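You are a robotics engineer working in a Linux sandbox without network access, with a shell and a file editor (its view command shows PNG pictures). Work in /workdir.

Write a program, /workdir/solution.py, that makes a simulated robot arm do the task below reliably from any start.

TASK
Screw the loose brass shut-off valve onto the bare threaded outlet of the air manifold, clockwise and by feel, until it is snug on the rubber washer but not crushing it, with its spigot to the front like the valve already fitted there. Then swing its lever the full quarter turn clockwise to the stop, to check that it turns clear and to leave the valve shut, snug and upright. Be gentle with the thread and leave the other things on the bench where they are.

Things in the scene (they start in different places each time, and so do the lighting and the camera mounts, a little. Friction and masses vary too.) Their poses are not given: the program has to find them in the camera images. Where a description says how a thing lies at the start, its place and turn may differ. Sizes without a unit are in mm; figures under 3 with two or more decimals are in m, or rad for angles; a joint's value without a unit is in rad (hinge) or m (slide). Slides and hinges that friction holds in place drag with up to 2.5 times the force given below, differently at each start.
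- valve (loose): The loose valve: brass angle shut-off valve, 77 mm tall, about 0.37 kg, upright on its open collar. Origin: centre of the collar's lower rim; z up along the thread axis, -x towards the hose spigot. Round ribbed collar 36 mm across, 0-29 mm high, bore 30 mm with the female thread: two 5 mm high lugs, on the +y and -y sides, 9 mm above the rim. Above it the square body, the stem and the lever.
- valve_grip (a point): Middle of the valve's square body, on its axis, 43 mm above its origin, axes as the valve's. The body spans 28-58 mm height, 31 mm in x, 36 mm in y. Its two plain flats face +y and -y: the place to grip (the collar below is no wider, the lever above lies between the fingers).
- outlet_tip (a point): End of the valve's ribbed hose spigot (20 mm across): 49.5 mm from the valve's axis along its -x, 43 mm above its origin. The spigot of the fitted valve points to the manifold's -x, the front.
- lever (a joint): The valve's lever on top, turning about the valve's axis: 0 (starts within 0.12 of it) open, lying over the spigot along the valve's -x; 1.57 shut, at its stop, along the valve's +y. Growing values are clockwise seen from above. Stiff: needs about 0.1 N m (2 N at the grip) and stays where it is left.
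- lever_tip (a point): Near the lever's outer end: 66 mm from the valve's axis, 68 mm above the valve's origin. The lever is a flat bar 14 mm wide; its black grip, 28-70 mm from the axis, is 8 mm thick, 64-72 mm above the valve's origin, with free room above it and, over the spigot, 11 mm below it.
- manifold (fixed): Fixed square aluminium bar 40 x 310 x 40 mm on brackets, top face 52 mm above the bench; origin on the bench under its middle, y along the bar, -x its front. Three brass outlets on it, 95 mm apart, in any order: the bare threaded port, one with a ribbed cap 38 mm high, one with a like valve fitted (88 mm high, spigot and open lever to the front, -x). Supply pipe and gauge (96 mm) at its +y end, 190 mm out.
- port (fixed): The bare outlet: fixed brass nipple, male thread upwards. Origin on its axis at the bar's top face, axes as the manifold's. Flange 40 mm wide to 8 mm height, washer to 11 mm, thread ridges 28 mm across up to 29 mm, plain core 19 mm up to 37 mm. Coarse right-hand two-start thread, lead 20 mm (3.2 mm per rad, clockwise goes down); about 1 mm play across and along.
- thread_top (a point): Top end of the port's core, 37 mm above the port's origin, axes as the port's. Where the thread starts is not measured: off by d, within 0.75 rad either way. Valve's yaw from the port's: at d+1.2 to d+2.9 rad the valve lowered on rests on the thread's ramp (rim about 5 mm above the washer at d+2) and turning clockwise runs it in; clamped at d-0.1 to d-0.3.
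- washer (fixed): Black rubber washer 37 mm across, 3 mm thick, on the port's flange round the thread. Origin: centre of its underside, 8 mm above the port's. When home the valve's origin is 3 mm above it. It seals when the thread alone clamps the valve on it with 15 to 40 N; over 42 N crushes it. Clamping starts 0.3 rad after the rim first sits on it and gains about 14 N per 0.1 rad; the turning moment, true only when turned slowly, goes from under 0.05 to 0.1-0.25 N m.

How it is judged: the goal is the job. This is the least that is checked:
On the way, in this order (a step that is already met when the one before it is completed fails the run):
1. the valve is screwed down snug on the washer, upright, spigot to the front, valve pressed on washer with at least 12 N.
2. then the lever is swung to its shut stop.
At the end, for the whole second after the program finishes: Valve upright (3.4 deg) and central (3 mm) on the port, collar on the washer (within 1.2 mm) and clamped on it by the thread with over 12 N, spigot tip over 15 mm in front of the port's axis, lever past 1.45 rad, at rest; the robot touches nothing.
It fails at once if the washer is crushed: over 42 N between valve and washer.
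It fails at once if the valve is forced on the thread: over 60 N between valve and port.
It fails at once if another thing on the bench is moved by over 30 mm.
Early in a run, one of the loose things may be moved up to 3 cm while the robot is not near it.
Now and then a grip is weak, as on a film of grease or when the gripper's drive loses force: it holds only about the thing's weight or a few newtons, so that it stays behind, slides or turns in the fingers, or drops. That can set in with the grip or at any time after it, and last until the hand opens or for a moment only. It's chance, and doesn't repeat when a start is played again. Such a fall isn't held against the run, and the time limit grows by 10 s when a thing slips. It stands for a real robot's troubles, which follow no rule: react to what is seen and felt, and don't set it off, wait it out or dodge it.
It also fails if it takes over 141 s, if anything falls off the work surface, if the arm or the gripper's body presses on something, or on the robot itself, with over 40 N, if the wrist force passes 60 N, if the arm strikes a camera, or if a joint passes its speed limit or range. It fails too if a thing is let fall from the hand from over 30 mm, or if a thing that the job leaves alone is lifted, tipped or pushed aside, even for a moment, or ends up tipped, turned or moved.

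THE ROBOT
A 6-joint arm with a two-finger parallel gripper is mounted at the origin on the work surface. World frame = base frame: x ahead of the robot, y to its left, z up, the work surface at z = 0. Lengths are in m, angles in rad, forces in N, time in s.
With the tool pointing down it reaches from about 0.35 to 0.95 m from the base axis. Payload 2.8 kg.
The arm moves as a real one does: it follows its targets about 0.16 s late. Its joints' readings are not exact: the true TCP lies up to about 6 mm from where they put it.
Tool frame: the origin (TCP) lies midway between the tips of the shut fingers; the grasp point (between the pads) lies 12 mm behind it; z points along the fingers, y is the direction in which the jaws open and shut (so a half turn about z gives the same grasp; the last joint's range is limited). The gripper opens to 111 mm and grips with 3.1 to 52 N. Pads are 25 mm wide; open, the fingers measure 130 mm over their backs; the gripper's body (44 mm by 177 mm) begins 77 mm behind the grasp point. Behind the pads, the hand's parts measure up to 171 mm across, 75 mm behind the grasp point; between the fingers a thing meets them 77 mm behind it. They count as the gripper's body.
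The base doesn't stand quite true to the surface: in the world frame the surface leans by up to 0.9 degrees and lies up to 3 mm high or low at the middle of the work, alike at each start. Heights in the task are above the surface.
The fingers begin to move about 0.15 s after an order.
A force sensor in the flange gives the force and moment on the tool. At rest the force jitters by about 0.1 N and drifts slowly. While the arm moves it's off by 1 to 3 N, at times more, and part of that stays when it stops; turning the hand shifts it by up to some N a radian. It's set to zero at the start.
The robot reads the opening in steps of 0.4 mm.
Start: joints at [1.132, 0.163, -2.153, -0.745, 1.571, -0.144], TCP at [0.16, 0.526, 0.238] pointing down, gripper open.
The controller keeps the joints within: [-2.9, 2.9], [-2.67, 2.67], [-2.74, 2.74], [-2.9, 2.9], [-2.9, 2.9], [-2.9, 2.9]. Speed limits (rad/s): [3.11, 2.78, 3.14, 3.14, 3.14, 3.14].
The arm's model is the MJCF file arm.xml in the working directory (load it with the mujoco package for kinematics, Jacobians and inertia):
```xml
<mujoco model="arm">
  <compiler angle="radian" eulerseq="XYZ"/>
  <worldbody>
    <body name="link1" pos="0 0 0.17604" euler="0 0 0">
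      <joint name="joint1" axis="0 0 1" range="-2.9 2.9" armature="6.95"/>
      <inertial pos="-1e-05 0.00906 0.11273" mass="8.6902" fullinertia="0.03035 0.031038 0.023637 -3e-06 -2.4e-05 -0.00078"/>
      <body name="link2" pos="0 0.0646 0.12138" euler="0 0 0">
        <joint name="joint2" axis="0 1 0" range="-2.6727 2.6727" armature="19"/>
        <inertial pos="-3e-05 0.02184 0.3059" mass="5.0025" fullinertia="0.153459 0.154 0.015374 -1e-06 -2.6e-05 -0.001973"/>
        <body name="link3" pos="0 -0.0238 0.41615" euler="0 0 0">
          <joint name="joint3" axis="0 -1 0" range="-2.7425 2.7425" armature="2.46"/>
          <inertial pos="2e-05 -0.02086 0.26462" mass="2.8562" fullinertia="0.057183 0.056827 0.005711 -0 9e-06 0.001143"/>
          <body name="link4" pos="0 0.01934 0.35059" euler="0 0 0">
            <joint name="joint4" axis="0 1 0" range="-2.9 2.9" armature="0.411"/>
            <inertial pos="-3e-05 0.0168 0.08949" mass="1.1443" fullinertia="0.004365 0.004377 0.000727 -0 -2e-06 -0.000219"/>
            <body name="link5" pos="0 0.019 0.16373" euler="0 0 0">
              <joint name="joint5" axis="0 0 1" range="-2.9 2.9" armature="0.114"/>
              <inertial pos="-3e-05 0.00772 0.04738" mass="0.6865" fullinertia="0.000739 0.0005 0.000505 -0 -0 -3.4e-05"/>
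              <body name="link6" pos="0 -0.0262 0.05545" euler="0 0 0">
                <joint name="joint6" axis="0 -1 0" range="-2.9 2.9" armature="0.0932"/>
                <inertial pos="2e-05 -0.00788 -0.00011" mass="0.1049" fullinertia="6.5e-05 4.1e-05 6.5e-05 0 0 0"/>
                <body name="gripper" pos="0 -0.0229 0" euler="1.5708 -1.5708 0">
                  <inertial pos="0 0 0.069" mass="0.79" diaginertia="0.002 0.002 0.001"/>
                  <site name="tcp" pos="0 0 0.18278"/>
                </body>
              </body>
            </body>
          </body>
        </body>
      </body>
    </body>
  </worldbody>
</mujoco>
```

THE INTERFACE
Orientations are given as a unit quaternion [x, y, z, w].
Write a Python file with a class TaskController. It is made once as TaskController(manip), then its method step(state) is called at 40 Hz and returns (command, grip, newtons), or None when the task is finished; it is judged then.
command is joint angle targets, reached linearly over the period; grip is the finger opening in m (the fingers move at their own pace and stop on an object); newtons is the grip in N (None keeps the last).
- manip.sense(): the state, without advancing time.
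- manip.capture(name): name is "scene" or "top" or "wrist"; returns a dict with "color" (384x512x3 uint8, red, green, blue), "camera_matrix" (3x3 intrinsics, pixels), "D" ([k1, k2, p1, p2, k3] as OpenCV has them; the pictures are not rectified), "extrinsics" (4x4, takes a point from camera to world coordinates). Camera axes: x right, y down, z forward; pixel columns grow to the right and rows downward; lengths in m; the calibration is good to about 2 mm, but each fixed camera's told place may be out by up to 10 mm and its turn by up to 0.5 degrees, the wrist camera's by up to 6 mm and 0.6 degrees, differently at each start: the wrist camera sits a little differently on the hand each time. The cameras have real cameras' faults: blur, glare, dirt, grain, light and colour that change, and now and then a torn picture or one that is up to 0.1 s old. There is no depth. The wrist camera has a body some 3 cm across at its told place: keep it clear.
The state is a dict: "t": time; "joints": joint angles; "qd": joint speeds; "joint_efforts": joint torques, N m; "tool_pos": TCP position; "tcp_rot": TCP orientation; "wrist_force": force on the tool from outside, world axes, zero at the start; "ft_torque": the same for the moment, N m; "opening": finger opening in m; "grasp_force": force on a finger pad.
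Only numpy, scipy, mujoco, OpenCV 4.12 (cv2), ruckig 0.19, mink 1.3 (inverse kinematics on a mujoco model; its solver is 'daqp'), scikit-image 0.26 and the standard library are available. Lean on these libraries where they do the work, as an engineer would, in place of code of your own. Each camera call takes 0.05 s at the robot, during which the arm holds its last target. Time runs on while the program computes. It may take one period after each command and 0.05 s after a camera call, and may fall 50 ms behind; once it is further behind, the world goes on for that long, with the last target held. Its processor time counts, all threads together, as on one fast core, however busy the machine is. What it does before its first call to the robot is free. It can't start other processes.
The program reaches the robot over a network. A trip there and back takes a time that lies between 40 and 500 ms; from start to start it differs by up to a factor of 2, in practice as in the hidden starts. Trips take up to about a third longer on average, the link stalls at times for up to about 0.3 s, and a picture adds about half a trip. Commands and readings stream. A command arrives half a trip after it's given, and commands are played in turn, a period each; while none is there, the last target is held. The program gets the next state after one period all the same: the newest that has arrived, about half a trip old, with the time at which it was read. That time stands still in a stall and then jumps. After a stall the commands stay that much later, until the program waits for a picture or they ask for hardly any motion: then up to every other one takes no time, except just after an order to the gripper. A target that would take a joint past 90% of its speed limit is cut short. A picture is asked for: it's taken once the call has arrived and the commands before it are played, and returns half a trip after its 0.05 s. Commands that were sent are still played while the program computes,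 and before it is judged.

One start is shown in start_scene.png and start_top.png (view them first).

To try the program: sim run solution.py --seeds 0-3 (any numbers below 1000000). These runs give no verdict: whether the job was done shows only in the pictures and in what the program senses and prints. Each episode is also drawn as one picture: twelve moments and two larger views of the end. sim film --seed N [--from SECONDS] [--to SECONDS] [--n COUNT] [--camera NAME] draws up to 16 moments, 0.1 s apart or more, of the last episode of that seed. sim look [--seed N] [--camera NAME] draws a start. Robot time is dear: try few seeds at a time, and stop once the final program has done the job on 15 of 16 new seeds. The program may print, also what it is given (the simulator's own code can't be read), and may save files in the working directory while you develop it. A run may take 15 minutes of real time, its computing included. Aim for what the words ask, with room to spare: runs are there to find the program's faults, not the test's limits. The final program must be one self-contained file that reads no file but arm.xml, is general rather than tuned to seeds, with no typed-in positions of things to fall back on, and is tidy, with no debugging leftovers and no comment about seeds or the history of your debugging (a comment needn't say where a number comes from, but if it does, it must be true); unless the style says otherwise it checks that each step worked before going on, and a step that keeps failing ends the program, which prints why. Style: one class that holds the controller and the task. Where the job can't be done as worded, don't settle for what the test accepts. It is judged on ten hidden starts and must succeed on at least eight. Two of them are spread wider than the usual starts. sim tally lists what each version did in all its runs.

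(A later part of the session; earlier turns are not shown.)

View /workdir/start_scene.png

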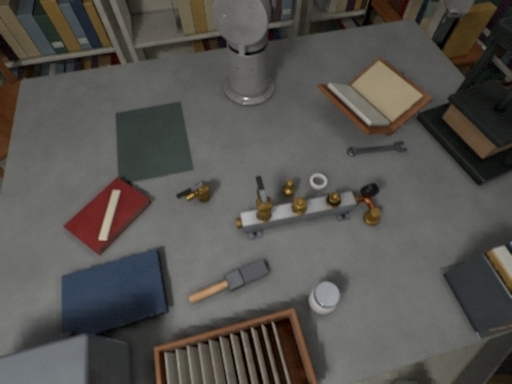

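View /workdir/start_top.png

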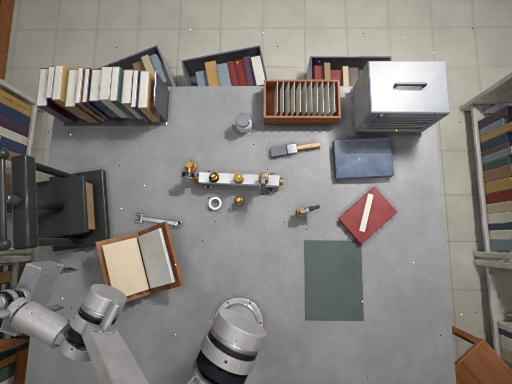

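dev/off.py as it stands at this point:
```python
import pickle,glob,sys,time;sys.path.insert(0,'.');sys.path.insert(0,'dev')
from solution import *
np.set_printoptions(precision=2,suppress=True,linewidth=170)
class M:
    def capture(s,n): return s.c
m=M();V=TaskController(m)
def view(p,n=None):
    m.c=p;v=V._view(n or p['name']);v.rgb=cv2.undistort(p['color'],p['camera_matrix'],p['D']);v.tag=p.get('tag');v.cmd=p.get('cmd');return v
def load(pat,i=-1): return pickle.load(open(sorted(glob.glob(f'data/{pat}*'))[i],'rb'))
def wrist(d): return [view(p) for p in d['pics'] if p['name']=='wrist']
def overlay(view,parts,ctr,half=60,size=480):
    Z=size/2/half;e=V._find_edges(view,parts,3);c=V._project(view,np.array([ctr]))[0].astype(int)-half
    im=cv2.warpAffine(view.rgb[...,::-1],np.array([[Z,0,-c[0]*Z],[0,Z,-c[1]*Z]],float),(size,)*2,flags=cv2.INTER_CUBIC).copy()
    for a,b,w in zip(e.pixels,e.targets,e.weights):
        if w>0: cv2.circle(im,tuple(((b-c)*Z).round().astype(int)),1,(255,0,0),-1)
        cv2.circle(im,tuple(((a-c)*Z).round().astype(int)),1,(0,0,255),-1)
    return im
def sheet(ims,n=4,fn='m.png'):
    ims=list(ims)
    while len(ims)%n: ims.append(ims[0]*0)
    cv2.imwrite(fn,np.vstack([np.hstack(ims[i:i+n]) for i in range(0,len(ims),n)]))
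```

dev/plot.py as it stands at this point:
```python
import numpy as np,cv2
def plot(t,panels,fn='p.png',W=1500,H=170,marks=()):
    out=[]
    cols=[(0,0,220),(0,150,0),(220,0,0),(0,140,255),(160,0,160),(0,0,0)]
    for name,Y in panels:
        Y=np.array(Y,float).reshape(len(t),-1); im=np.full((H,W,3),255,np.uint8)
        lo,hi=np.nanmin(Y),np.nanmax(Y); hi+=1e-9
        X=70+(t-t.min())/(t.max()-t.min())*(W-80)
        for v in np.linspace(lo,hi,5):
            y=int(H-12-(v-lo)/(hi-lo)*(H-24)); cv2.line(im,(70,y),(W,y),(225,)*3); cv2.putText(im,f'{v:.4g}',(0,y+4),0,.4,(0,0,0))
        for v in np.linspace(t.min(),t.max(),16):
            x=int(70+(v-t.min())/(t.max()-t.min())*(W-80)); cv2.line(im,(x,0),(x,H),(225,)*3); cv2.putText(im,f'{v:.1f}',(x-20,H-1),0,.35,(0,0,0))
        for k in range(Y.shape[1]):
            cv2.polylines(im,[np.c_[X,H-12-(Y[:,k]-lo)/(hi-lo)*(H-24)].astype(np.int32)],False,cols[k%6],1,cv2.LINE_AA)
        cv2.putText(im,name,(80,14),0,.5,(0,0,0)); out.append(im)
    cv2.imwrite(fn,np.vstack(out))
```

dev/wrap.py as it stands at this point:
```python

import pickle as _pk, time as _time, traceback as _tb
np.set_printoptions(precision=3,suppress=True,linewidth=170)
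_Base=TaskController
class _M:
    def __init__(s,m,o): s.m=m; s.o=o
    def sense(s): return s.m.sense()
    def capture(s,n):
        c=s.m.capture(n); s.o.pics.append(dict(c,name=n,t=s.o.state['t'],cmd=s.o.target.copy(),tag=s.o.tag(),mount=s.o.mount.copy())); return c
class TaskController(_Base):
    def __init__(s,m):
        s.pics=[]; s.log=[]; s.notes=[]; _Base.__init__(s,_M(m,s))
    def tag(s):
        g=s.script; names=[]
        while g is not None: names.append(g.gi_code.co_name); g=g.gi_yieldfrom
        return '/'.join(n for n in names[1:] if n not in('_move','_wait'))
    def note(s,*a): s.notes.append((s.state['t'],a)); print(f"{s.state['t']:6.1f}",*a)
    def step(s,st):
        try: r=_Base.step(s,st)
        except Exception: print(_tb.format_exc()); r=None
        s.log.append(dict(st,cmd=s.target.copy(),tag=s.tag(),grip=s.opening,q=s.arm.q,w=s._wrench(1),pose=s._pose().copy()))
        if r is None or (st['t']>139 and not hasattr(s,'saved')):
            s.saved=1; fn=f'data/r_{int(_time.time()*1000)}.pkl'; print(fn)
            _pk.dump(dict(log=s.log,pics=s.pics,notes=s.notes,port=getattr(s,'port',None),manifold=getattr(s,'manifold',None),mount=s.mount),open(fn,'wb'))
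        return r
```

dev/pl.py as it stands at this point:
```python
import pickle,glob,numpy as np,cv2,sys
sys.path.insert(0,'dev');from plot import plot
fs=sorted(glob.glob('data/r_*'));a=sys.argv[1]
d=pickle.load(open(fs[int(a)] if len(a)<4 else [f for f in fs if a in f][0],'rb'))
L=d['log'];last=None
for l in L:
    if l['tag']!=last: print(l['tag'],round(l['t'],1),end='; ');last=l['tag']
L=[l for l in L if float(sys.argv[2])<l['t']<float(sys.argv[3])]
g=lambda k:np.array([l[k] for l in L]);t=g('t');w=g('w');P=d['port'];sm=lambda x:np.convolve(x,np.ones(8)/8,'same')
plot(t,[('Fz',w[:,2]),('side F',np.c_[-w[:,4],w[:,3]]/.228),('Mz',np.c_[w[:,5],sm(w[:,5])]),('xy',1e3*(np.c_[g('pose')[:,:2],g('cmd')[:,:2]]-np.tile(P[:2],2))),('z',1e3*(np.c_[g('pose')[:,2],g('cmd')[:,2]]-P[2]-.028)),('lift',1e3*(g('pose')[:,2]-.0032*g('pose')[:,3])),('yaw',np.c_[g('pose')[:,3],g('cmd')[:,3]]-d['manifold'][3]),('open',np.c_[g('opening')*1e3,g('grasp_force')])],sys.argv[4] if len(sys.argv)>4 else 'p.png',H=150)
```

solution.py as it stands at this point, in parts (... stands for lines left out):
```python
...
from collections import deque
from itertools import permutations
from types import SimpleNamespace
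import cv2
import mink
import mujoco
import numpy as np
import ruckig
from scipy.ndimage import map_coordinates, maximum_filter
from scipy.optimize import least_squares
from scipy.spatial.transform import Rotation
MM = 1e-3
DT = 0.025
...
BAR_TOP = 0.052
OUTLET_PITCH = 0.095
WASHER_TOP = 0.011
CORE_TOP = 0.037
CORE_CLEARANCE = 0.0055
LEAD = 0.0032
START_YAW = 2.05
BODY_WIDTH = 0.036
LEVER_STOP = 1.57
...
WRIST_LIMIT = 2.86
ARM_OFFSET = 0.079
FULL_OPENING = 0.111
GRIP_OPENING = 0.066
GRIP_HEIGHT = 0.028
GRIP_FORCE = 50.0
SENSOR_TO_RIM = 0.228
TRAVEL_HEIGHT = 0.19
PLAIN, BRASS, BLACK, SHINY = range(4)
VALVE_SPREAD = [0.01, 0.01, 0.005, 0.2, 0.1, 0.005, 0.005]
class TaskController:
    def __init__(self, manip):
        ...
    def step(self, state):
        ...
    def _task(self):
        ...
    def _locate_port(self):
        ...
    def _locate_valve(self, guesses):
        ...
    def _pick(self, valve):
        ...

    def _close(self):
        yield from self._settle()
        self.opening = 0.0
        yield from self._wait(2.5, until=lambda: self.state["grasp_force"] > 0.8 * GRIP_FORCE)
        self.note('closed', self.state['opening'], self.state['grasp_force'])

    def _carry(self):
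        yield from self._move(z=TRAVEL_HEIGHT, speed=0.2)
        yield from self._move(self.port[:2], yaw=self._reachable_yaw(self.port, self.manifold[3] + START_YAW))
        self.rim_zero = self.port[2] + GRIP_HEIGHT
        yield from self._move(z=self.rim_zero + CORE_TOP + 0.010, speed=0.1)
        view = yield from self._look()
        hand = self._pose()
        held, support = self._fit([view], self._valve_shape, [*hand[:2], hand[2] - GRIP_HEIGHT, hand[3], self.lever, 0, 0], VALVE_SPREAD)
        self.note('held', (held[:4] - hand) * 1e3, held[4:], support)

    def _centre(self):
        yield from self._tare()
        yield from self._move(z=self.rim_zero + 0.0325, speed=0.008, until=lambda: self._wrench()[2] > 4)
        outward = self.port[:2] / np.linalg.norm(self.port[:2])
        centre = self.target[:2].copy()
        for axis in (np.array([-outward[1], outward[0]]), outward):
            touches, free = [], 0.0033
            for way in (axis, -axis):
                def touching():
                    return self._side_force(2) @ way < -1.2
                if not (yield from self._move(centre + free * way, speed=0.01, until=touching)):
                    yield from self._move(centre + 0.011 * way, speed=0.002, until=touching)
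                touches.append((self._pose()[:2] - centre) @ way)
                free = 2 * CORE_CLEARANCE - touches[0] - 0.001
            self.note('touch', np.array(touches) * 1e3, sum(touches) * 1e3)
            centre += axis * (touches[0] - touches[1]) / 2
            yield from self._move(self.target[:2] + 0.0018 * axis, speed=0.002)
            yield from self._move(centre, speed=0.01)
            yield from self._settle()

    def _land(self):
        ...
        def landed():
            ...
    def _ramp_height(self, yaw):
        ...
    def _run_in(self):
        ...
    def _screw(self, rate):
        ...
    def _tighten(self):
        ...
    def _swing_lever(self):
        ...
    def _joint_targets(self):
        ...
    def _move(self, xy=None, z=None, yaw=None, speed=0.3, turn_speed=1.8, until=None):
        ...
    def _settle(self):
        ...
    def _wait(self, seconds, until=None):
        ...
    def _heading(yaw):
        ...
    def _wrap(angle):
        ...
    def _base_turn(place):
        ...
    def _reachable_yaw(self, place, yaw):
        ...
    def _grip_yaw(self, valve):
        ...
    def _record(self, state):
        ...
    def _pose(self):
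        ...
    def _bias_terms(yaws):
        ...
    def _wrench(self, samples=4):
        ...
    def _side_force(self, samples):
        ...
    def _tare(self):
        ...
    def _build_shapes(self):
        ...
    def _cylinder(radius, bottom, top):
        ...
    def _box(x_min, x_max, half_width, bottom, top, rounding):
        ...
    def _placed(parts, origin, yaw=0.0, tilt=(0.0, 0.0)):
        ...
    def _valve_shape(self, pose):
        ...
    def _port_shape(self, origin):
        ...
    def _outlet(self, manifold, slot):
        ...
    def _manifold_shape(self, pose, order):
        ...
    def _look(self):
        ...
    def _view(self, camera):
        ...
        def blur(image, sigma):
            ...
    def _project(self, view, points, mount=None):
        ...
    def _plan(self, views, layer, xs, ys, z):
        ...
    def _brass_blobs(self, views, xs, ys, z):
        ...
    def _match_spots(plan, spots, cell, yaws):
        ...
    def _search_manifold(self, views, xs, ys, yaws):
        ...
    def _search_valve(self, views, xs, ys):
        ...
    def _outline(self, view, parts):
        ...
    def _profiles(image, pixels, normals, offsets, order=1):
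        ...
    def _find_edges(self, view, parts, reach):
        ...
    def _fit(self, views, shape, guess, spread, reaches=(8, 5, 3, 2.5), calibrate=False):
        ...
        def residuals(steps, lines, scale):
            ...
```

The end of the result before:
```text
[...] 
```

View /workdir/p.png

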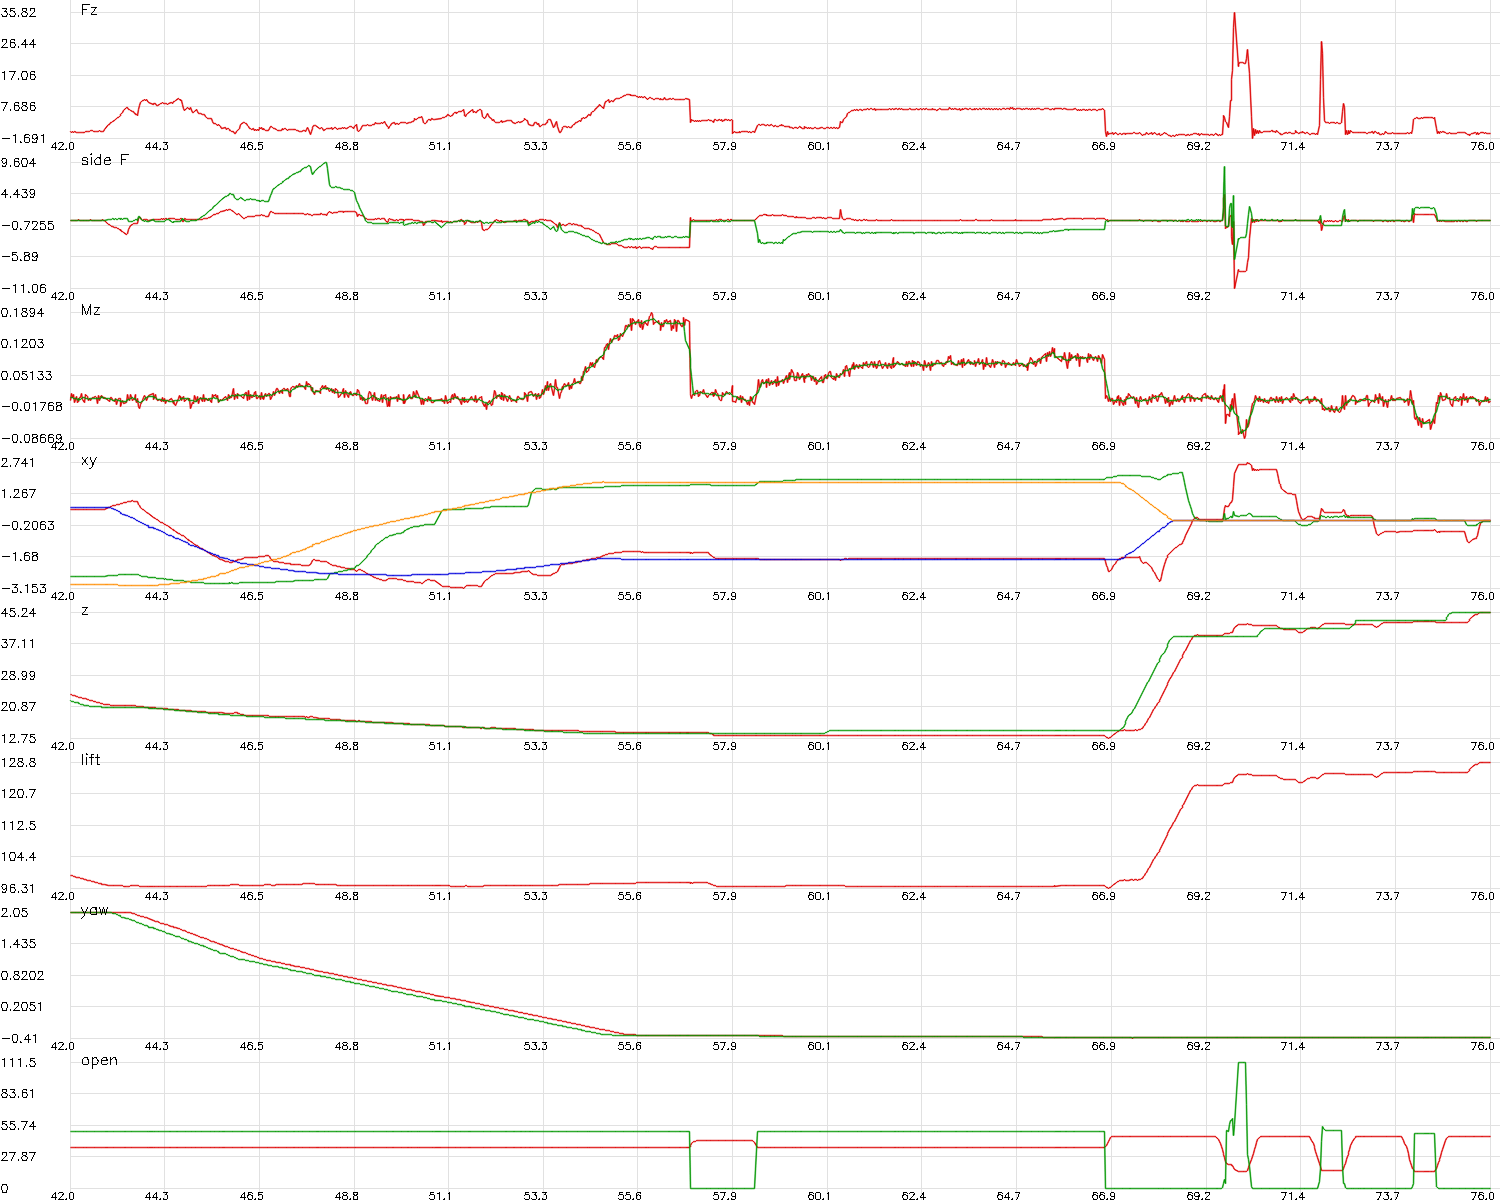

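```bash
cd /workdir; cat > dev/t10.py <<'EOF'
from off import *
ims=[]
for i in (-2,-1):
    d=load('r_',i);V.mount=d['mount'];w=[x for x in wrist(d) if 'carry' in x.tag][0];h=w.cmd
    for sp in (VALVE_SPREAD,[.003,.001,.005,.02,.02,.01,.1]):
        v,s=V._fit([w],V._valve_shape,[*h[:2],h[2]-.028,h[3],.12,0,0],sp);print((v[:4]-h)*1e3,v[4:],s)
        ims.append(overlay(w,V._valve_shape(v),h[:3]+[0,0,.01],100))
sheet(ims)
EOF
python dev/t10.py; python dev/pl.py -1 18 44
```

View /workdir/m.png

View /workdir/p.png

```text
 0.0; _locate_port 1.7; _locate_port/_look 3.7; _locate_port 4.2; _locate_port/_look 6.0; _locate_port 6.4; _locate_port/_look 8.4; _locate_port 8.8; _locate_port/_look 10.8; _locate_valve 11.3; _locate_valve/_look 14.2; _locate_valve 14.6; _locate_valve/_look 16.4; _pick 16.9; _pick/_close/_settle 18.3; _pick/_close 19.1; _carry 19.8; _carry/_look 23.8; _centre/_tare 24.1; _centre 25.7; _centre/_settle 31.8; _centre 32.8; _centre/_settle 37.4; _land/_tare 37.7; _land 38.6; _run_in 43.0; _tighten 54.8; _swing_lever 56.4; _swing_lever/_tare 57.0; _swing_lever/_close/_settle 57.9; _swing_lever/_close 57.9; _swing_lever 58.5; _swing_lever/_close/_settle 69.0; _swing_lever/_close 69.0; _swing_lever 69.7; _swing_lever/_close/_settle 71.2; _swing_lever/_close 71.2; _swing_lever 71.9; _swing_lever/_close/_settle 73.4; _swing_lever/_close 73.4; _swing_lever 74.2; _swing_lever/_close/_settle 75.6; _swing_lever/_close 75.7; _swing_lever 76.4; _swing_lever/_close/_settle 77.9; _swing_lever/_close 77.9; _swing_lever 78.7; _swing_lever/_close/_settle 80.1; _swing_lever/_close 80.1; _swing_lever 81.0; _swing_lever/_close/_settle 82.4; _swing_lever/_close 82.6; _swing_lever 83.4; _swing_lever/_close/_settle 84.8; _swing_lever/_close 84.9; _swing_lever 87.4; _swing_lever/_close/_settle 88.8; _swing_lever/_close 88.8; _swing_lever 91.4; _swing_lever/_look 92.0;  92.4; 
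Traceback (most recent call last):
  File "/workdir/dev/t10.py", line 4, in <module>
    d=load('r_',i);V.mount=d['mount'];w=[x for x in wrist(d) if 'carry' in x.tag][0];h=w.cmd
                                        ~~~~~~~~~~~~~~~~~~~~~~~~~~~~~~~~~~~~~~~~~^^^
IndexError: list index out of range
```

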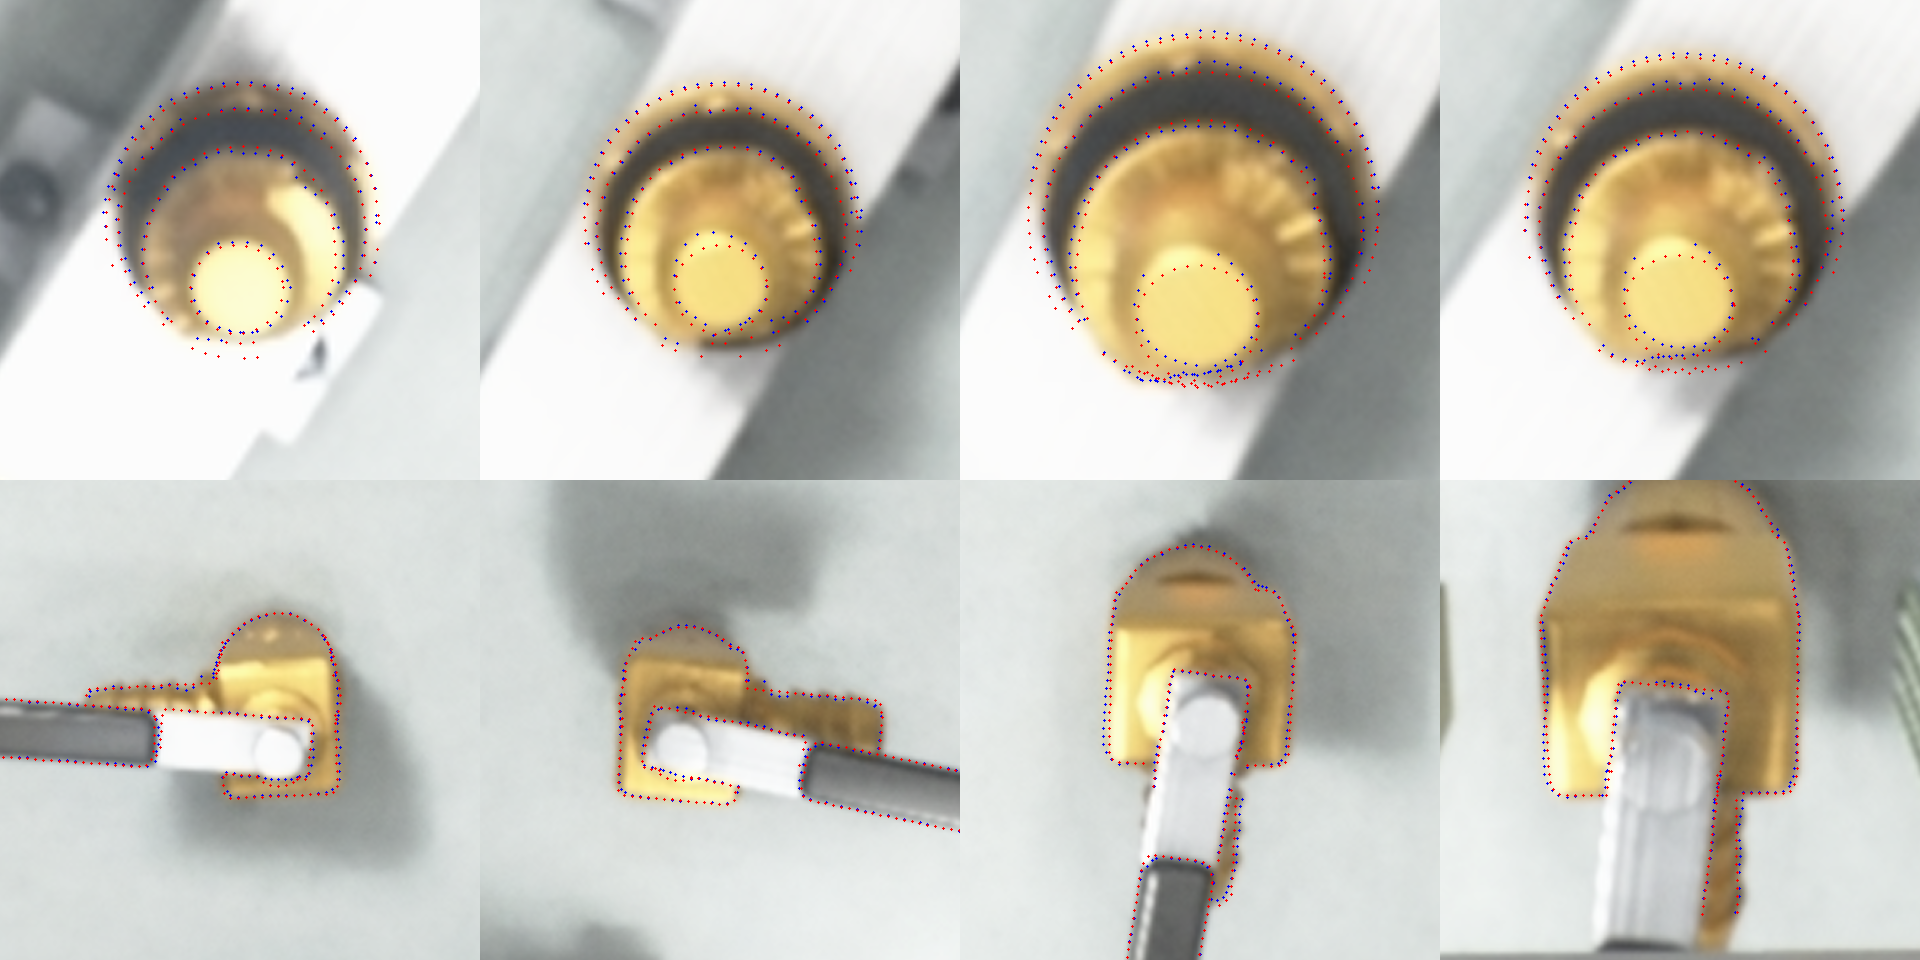

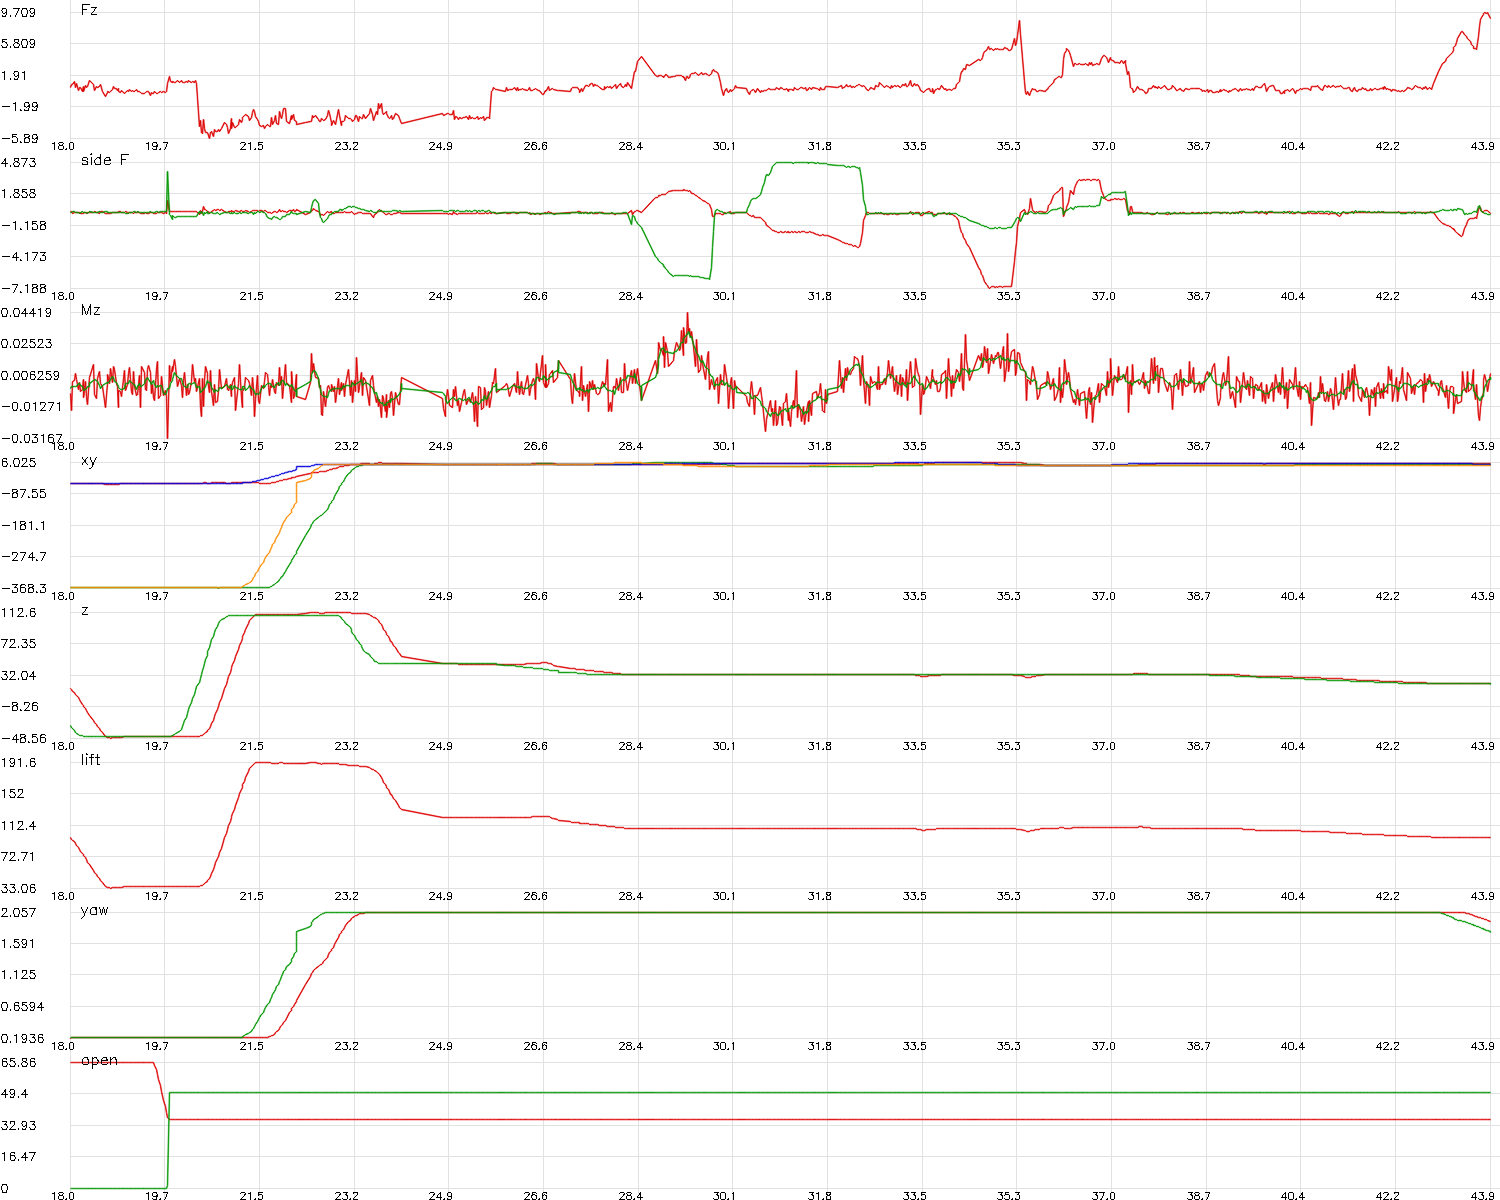

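```bash
cd /workdir; sed -i "s/tag=s.o.tag(),mount/tag=s.o.log[-1]['tag'] if s.o.log else '',mount/" dev/wrap.py; sed -i "s/w=\[x for x in wrist(d) if 'carry' in x.tag\]\[0\]/w=wrist(d)[6]/" dev/t10.py; sed -i "s/if l\['tag'\]!=last:/if l['tag'].split('\/')[0]!=last:/; s/print(l\['tag'\],/print(l['tag'].split('\/')[0],/; s/last=l\['tag'\]/last=l['tag'].split('\/')[0]/" dev/pl.py; python dev/t10.py
```

View /workdir/m.png

```text
[  1.19   0.04 -30.93  12.21] [ 0.13  0.   -0.  ] 0.45548869731822567
[  1.51   0.27 -31.42   9.32] [ 0.13  0.01 -0.01] 0.47687058254033793
[  1.43  -1.43 -33.01  16.22] [0.14 0.   0.  ] 0.39669006827867553
[  0.5    0.01 -33.63  11.54] [0.13 0.02 0.02] 0.4213608003532629
```

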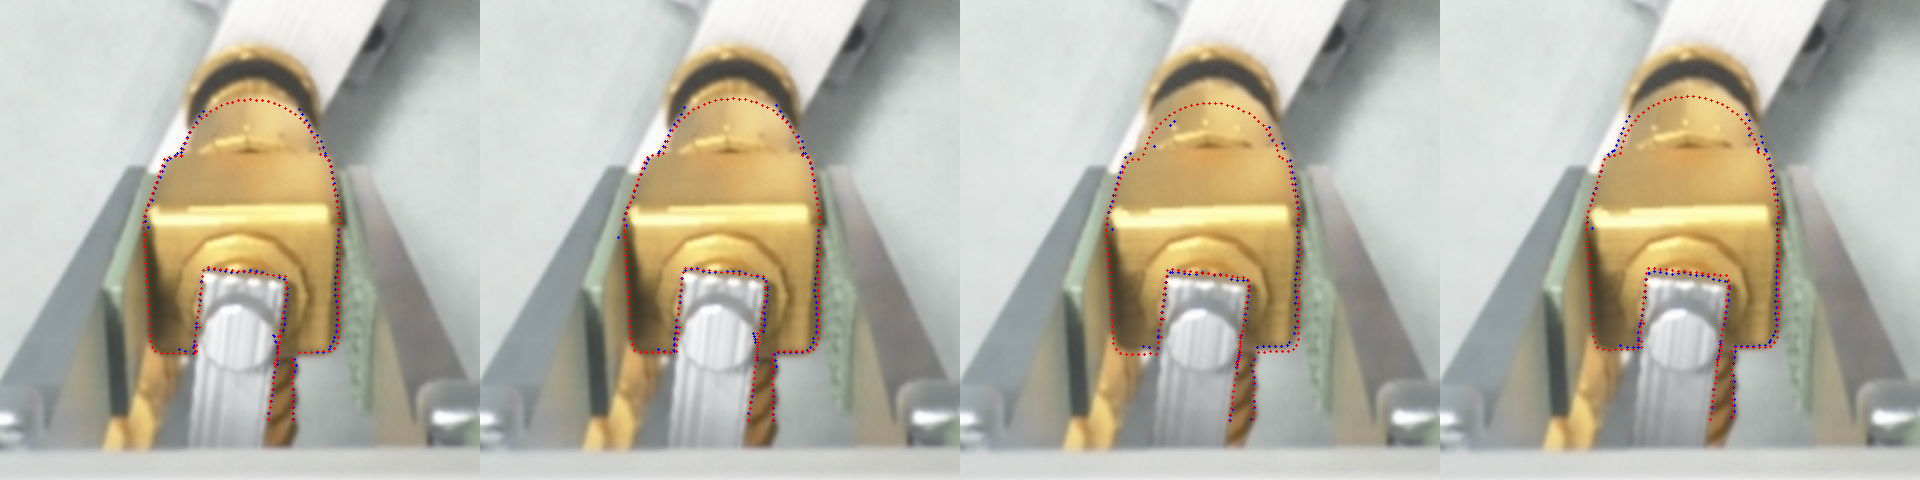

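```bash
cd /workdir; python - <<'EOF'
s=open('solution.py').read()
def rep(a,b):
    global s
    assert a in s,a
    s=s.replace(a,b)
def between(a,b,new):
    global s
    i=s.index(a);j=s.index(b,i);s=s[:i]+new+s[j:]
between("    def _carry(","    def _centre(",'''    def _carry(self):
        yield from self._move(z=TRAVEL_HEIGHT, speed=0.2)
        staging = self.port[:2] - 0.045 * self._heading(self.manifold[3])
        yield from self._move(staging, yaw=self._reachable_yaw(self.port, self.manifold[3] + START_YAW))
        view = yield from self._look()
        hand = self._pose().copy()
        def held_shape(p):
            ahead, left = self._heading(hand[3]), self._heading(hand[3] + np.pi / 2)
            return self._valve_shape([*(hand[:2] + p[0] * ahead + p[1] * left), hand[2] - p[2], hand[3] + p[3], p[4], *(p[5] * left)])
        held, support = self._fit([view], held_shape, [0, 0, GRIP_HEIGHT + 0.002, 0, self.lever, 0], [0.005, 0.002, 0.008, 0.01, 0.03, 0.1])
        self.note('held', held * 1e3, support)
        self.rim_zero = self.port[2] + held[2] - 0.001
        yield from self._move(self.port[:2])
        yield from self._move(z=self.rim_zero + CORE_TOP + 0.006, speed=0.1)

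''')
open('solution.py','w').write(s)
EOF
cat > dev/x1.py <<'EOF'
def _tighten(self):
    yield from self._wait(0.7)
    hand=self._pose().copy(); lift=hand[2]-self._ramp_height(hand[3]); seat=hand[3]+lift/LEAD
    self.note('lift',lift*1e3,'seat turn',seat-self.manifold[3],self._wrench(8))
    self.opening = 0.042
    yield from self._wait(0.5)
    yield from self._tare()
    yield from self._close()
    yield from self._wait(0.3)
    self.note('regrip', self._wrench(8), self._side_force(8))
    onset=None
    while self._pose()[3]>seat-.85:
        self._screw(0.05); yield
        if self._wrench(6)[5]<.08: onset=self._pose()[3]
        if onset is not None and onset-self._pose()[3]>.15: break
        if self._wrench(6)[5]>.5: break
    yield from self._wait(1.0)
    self.note('tight', self._pose()[3] - self.manifold[3], self._wrench(8))
TaskController._tighten=_tighten
EOF
cat solution.py dev/wrap.py dev/x1.py > dev/logged.py; sim run dev/logged.py --seeds 0,5,7
cat > dev/tq.py <<'EOF'
import pickle,glob,numpy as np,cv2,sys
sys.path.insert(0,'dev');from plot import plot
fs=sorted(glob.glob('data/r_*'))[-int(sys.argv[1]):];ims=[]
for f in fs:
    d=pickle.load(open(f,'rb'));row=[]
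    for tags in (('_run_in','_tighten','_mount','_snug'),('_swing','_shut')):
        L=[l for l in d['log'] if any(k in l['tag'] for k in tags)]
        if len(L)<10: row.append(np.zeros((390,950,3),np.uint8));continue
        if tags[0]=='_run_in': L=L[-560:]
        g=lambda k:np.array([l[k] for l in L]);w=g('w');t=g('t')
        plot(t,[(f[-10:-4]+' Mz',np.c_[w[:,5],np.convolve(w[:,5],np.ones(8)/8,'same')]),('side,Fz',np.c_[-w[:,4]/.228,w[:,3]/.228,w[:,2]]),('turn',g('pose')[:,3]-d['manifold'][3])],'tmp.png',950,130);row.append(cv2.imread('tmp.png'))
    ims.append(np.hstack(row))
cv2.imwrite('p.png',np.vstack(ims))
EOF
python dev/tq.py 3
```

View /workdir/p.png

```text
seed 0: ran (83.83 s, 0.44 s of it while the program computed)
  peaks (forces smoothed over 0.04 s; joint_speed as a share of its limit): {'wrist_N': 23.07, 'joint_speed': 0.57}
  printed:
       4.2 orders [((-1, 0, 1), 0.29), ((-1, 1, 0), 0.24), ((0, -1, 1), 0.24), ((0, 1, -1), 0.53), ((1, -1, 0), 0.33), ((1, 0, -1), 0.63)] [ 0.579  0.1    0.053 -0.22 ]
      11.3 port [603.329 191.938  53.687] [-0.799 -4.209 -1.012 -0.99   0.278  0.184] 0.6782474999643539
      14.6 valve far [ 546.069 -174.341    4.261  -26.412  119.592   -1.263    1.12 ] 0.7250171744491695
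      16.9 valve both [ 546.394 -175.292    7.557  -27.372  119.419   -2.058    1.514] 0.70140722578321
      16.9 valve near [ 546.171 -175.374    6.684  -20.618  126.278   -2.892   -1.313]
      19.9 closed 0.03589 49.75305676460266
      23.3 held [  1.573  -0.584  19.122  -0.663 107.717   5.367] 0.27984373591262385
      30.5 touch [1.441 1.576] 3.01749596363507
      33.5 stuck [ 0.533 -2.071 -0.351 -3.898]
      35.8 stuck [ 0.533 -2.072 -0.353 -3.9  ]
      37.4 touch [-0.112  0.455] 0.3422383841332117
      40.1 stuck [-0.398 -2.061 -0.59  -3.792]
      42.3 stuck [-0.397 -2.059 -0.586 -3.797]
      45.1 landed 31.592325305540985
      54.1 seated 0.22049044654882136 -0.8914509109674007 24.858721382678862 [ 2.751  0.889  2.471  0.308 -0.617  0.106]
      54.8 lift -1.6945690858657103 seat turn -0.4042803261120891 [ 7.024  5.482 -7.876  1.343 -1.649  0.048]
      56.8 closed 0.03589 49.47885555647076
      57.1 regrip [-0.202  0.03   1.121  0.01   0.067  0.011] [-0.292  0.043]
      63.1 tight -0.12039343211646247 [-1.232 -5.443  6.409 -1.265  0.433  0.162]
      64.9 fitted [ 599.664  193.15    60.938 -371.17   131.554   -1.241   -3.38 ] -0.34053080273017466 0.6214090164784052
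      68.7 push 0.004469197269825309
      81.7 shut [ 599.994  191.838   58.175 -492.599 1507.057    0.985   -2.484] -0.34053080273017466 0.4522501221227874
    data/r_1799219212102.pkl
seed 5: ran (92.93 s, 0.46 s of it while the program computed)
  peaks (forces smoothed over 0.04 s; joint_speed as a share of its limit): {'wrist_N': 24.65, 'joint_speed': 0.6}
  printed:
       4.7 orders [((-1, 0, 1), 0.35), ((-1, 1, 0), 0.27), ((0, -1, 1), 0.3), ((0, 1, -1), 0.61), ((1, -1, 0), 0.41), ((1, 0, -1), 0.74)] [ 0.562  0.103  0.047 -0.111]
      13.1 port [568.152 199.836  49.834] [ 0.83   2.472  1.057 -4.517 -8.282 -7.45 ] 0.775496104626992
      16.4 valve far [ 420.688 -338.05    -3.22   725.752   29.978   -1.809   -1.601] 0.7417705607608288
      18.8 valve both [ 423.25  -339.391    4.628  731.809   27.1     -5.435    2.678] 0.6646737594462545
      18.8 valve near [ 421.915 -340.768   -1.087  745.606   43.003   -7.673    2.305]
      22.7 closed 0.03589 46.35821423568039
      26.7 held [  3.562  -2.927  21.745  -0.256  16.53  -36.03 ] 0.18653684635046083
      34.6 touch [2.186 0.686] 2.8725660731492946
      37.7 stuck [ 0.645 -2.019 -0.281 -4.153]
      40.0 stuck [ 0.644 -2.019 -0.281 -4.153]
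      43.3 touch [ 0.808 -0.409] 0.39949049786401786
      46.2 stuck [-0.538 -2.14  -0.171 -3.801]
      48.5 stuck [-0.539 -2.139 -0.169 -3.795]
      51.6 landed 30.251510889120066
      58.7 seated 0.5984771389248363 -1.1153826490696432 24.50334701988939 [ 0.136  3.54   2.654  0.828 -0.124  0.102]
      59.4 lift -1.0322027567977454 seat turn 0.15515536897838483 [-6.35   2.559 10.358  0.782  1.391  0.521]
      61.6 closed 0.03663 49.16907068360388
      61.9 regrip [-0.615  1.906  0.153  0.453  0.182 -0.02 ] [-0.796  1.985]
      71.0 tight 0.061601396837842284 [ 6.975  2.094  1.358  0.285 -1.232  0.247]
      72.9 fitted [564.883 199.964  56.082 -11.437  37.179  -2.287  -0.57 ] -0.0490932169932119 0.67566939104168
      77.0 push 0.2959067830067881
      90.4 shut [ 564.514  198.476   51.9   -328.608 1407.369    0.679    0.632] -0.0490932169932119 0.5985676933377978
    data/r_1799219236838.pkl
seed 7: ran (82.6 s, 0.45 s of it while the program computed)
  peaks (forces smoothed over 0.04 s; joint_speed as a share of its limit): {'wrist_N': 30.88, 'joint_speed': 0.57}
  printed:
       4.5 orders [((-1, 0, 1), 0.38), ((-1, 1, 0), 0.67), ((0, -1, 1), 0.27), ((0, 1, -1), 0.31), ((1, -1, 0), 0.52), ((1, 0, -1), 0.25)] [ 0.516  0.246  0.052 -0.129]
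      12.1 port [505.783 149.381  52.937] [ 0.961 -0.346 -0.023  4.987  2.037  1.762] 0.7842001706279844
      16.0 valve far [ 430.629 -395.167    2.932 -717.989  104.47     0.132   -0.075] 0.7537265115790371
      18.4 valve both [ 430.213 -395.873    5.527 -722.052  103.09    -2.488    0.138] 0.7080383049367196
      18.4 valve near [ 429.265 -395.474    3.794 -718.606  108.928   -6.837    1.405]
      22.0 closed 0.03589 49.87032525408722
      26.0 held [ 2.909 -1.825 13.695  8.538 96.119 76.065] 0.2966623568459432
      33.3 touch [-0.195  2.475] 2.2796576791210517
      36.3 stuck [ 0.254 -1.565 -0.358 -3.978]
      38.3 stuck [ 0.256 -1.564 -0.357 -3.976]
      41.5 touch [-0.37   0.924] 0.5537382391920642
      44.4 stuck [-0.749 -1.456  0.273 -4.01 ]
      46.4 stuck [-0.741 -1.461  0.278 -4.027]
      49.4 landed 31.29197170473401
      53.2 seated 1.1149283427417231 0.8867695302474249 29.19943995056673 [ 2.989 -0.215  0.375 -0.133 -0.556  0.101]
      53.9 lift 1.1625095145022661 seat turn 1.3597133957196612 [-7.644 -4.086  2.021 -0.738  1.776  0.393]
      56.0 closed 0.03774 48.392441704133375
      56.2 regrip [-0.721  3.98   1.771  0.787  0.209 -0.015] [-0.918  3.451]
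      61.7 tight 0.7760733439604067 [12.054  1.954  1.038  0.33  -2.503  0.304]
      63.6 fitted [513.574 152.815  80.505 729.548 217.784   4.493   2.322] 0.6470460047005977 0.20318577455303388
      67.6 push 0.9920460047005977
      80.2 shut [ 504.305  149.872   56.473  850.992 1612.751   -1.185    0.349] 0.6470460047005977 0.30468089867893383
    data/r_1799219243823.pkl
seed 0 drawn, picture: /workdir/pics/film_23_0.png
seed 5 drawn, picture: /workdir/pics/film_23_5.png
seed 7 drawn, picture: /workdir/pics/film_23_7.png
3 run
```

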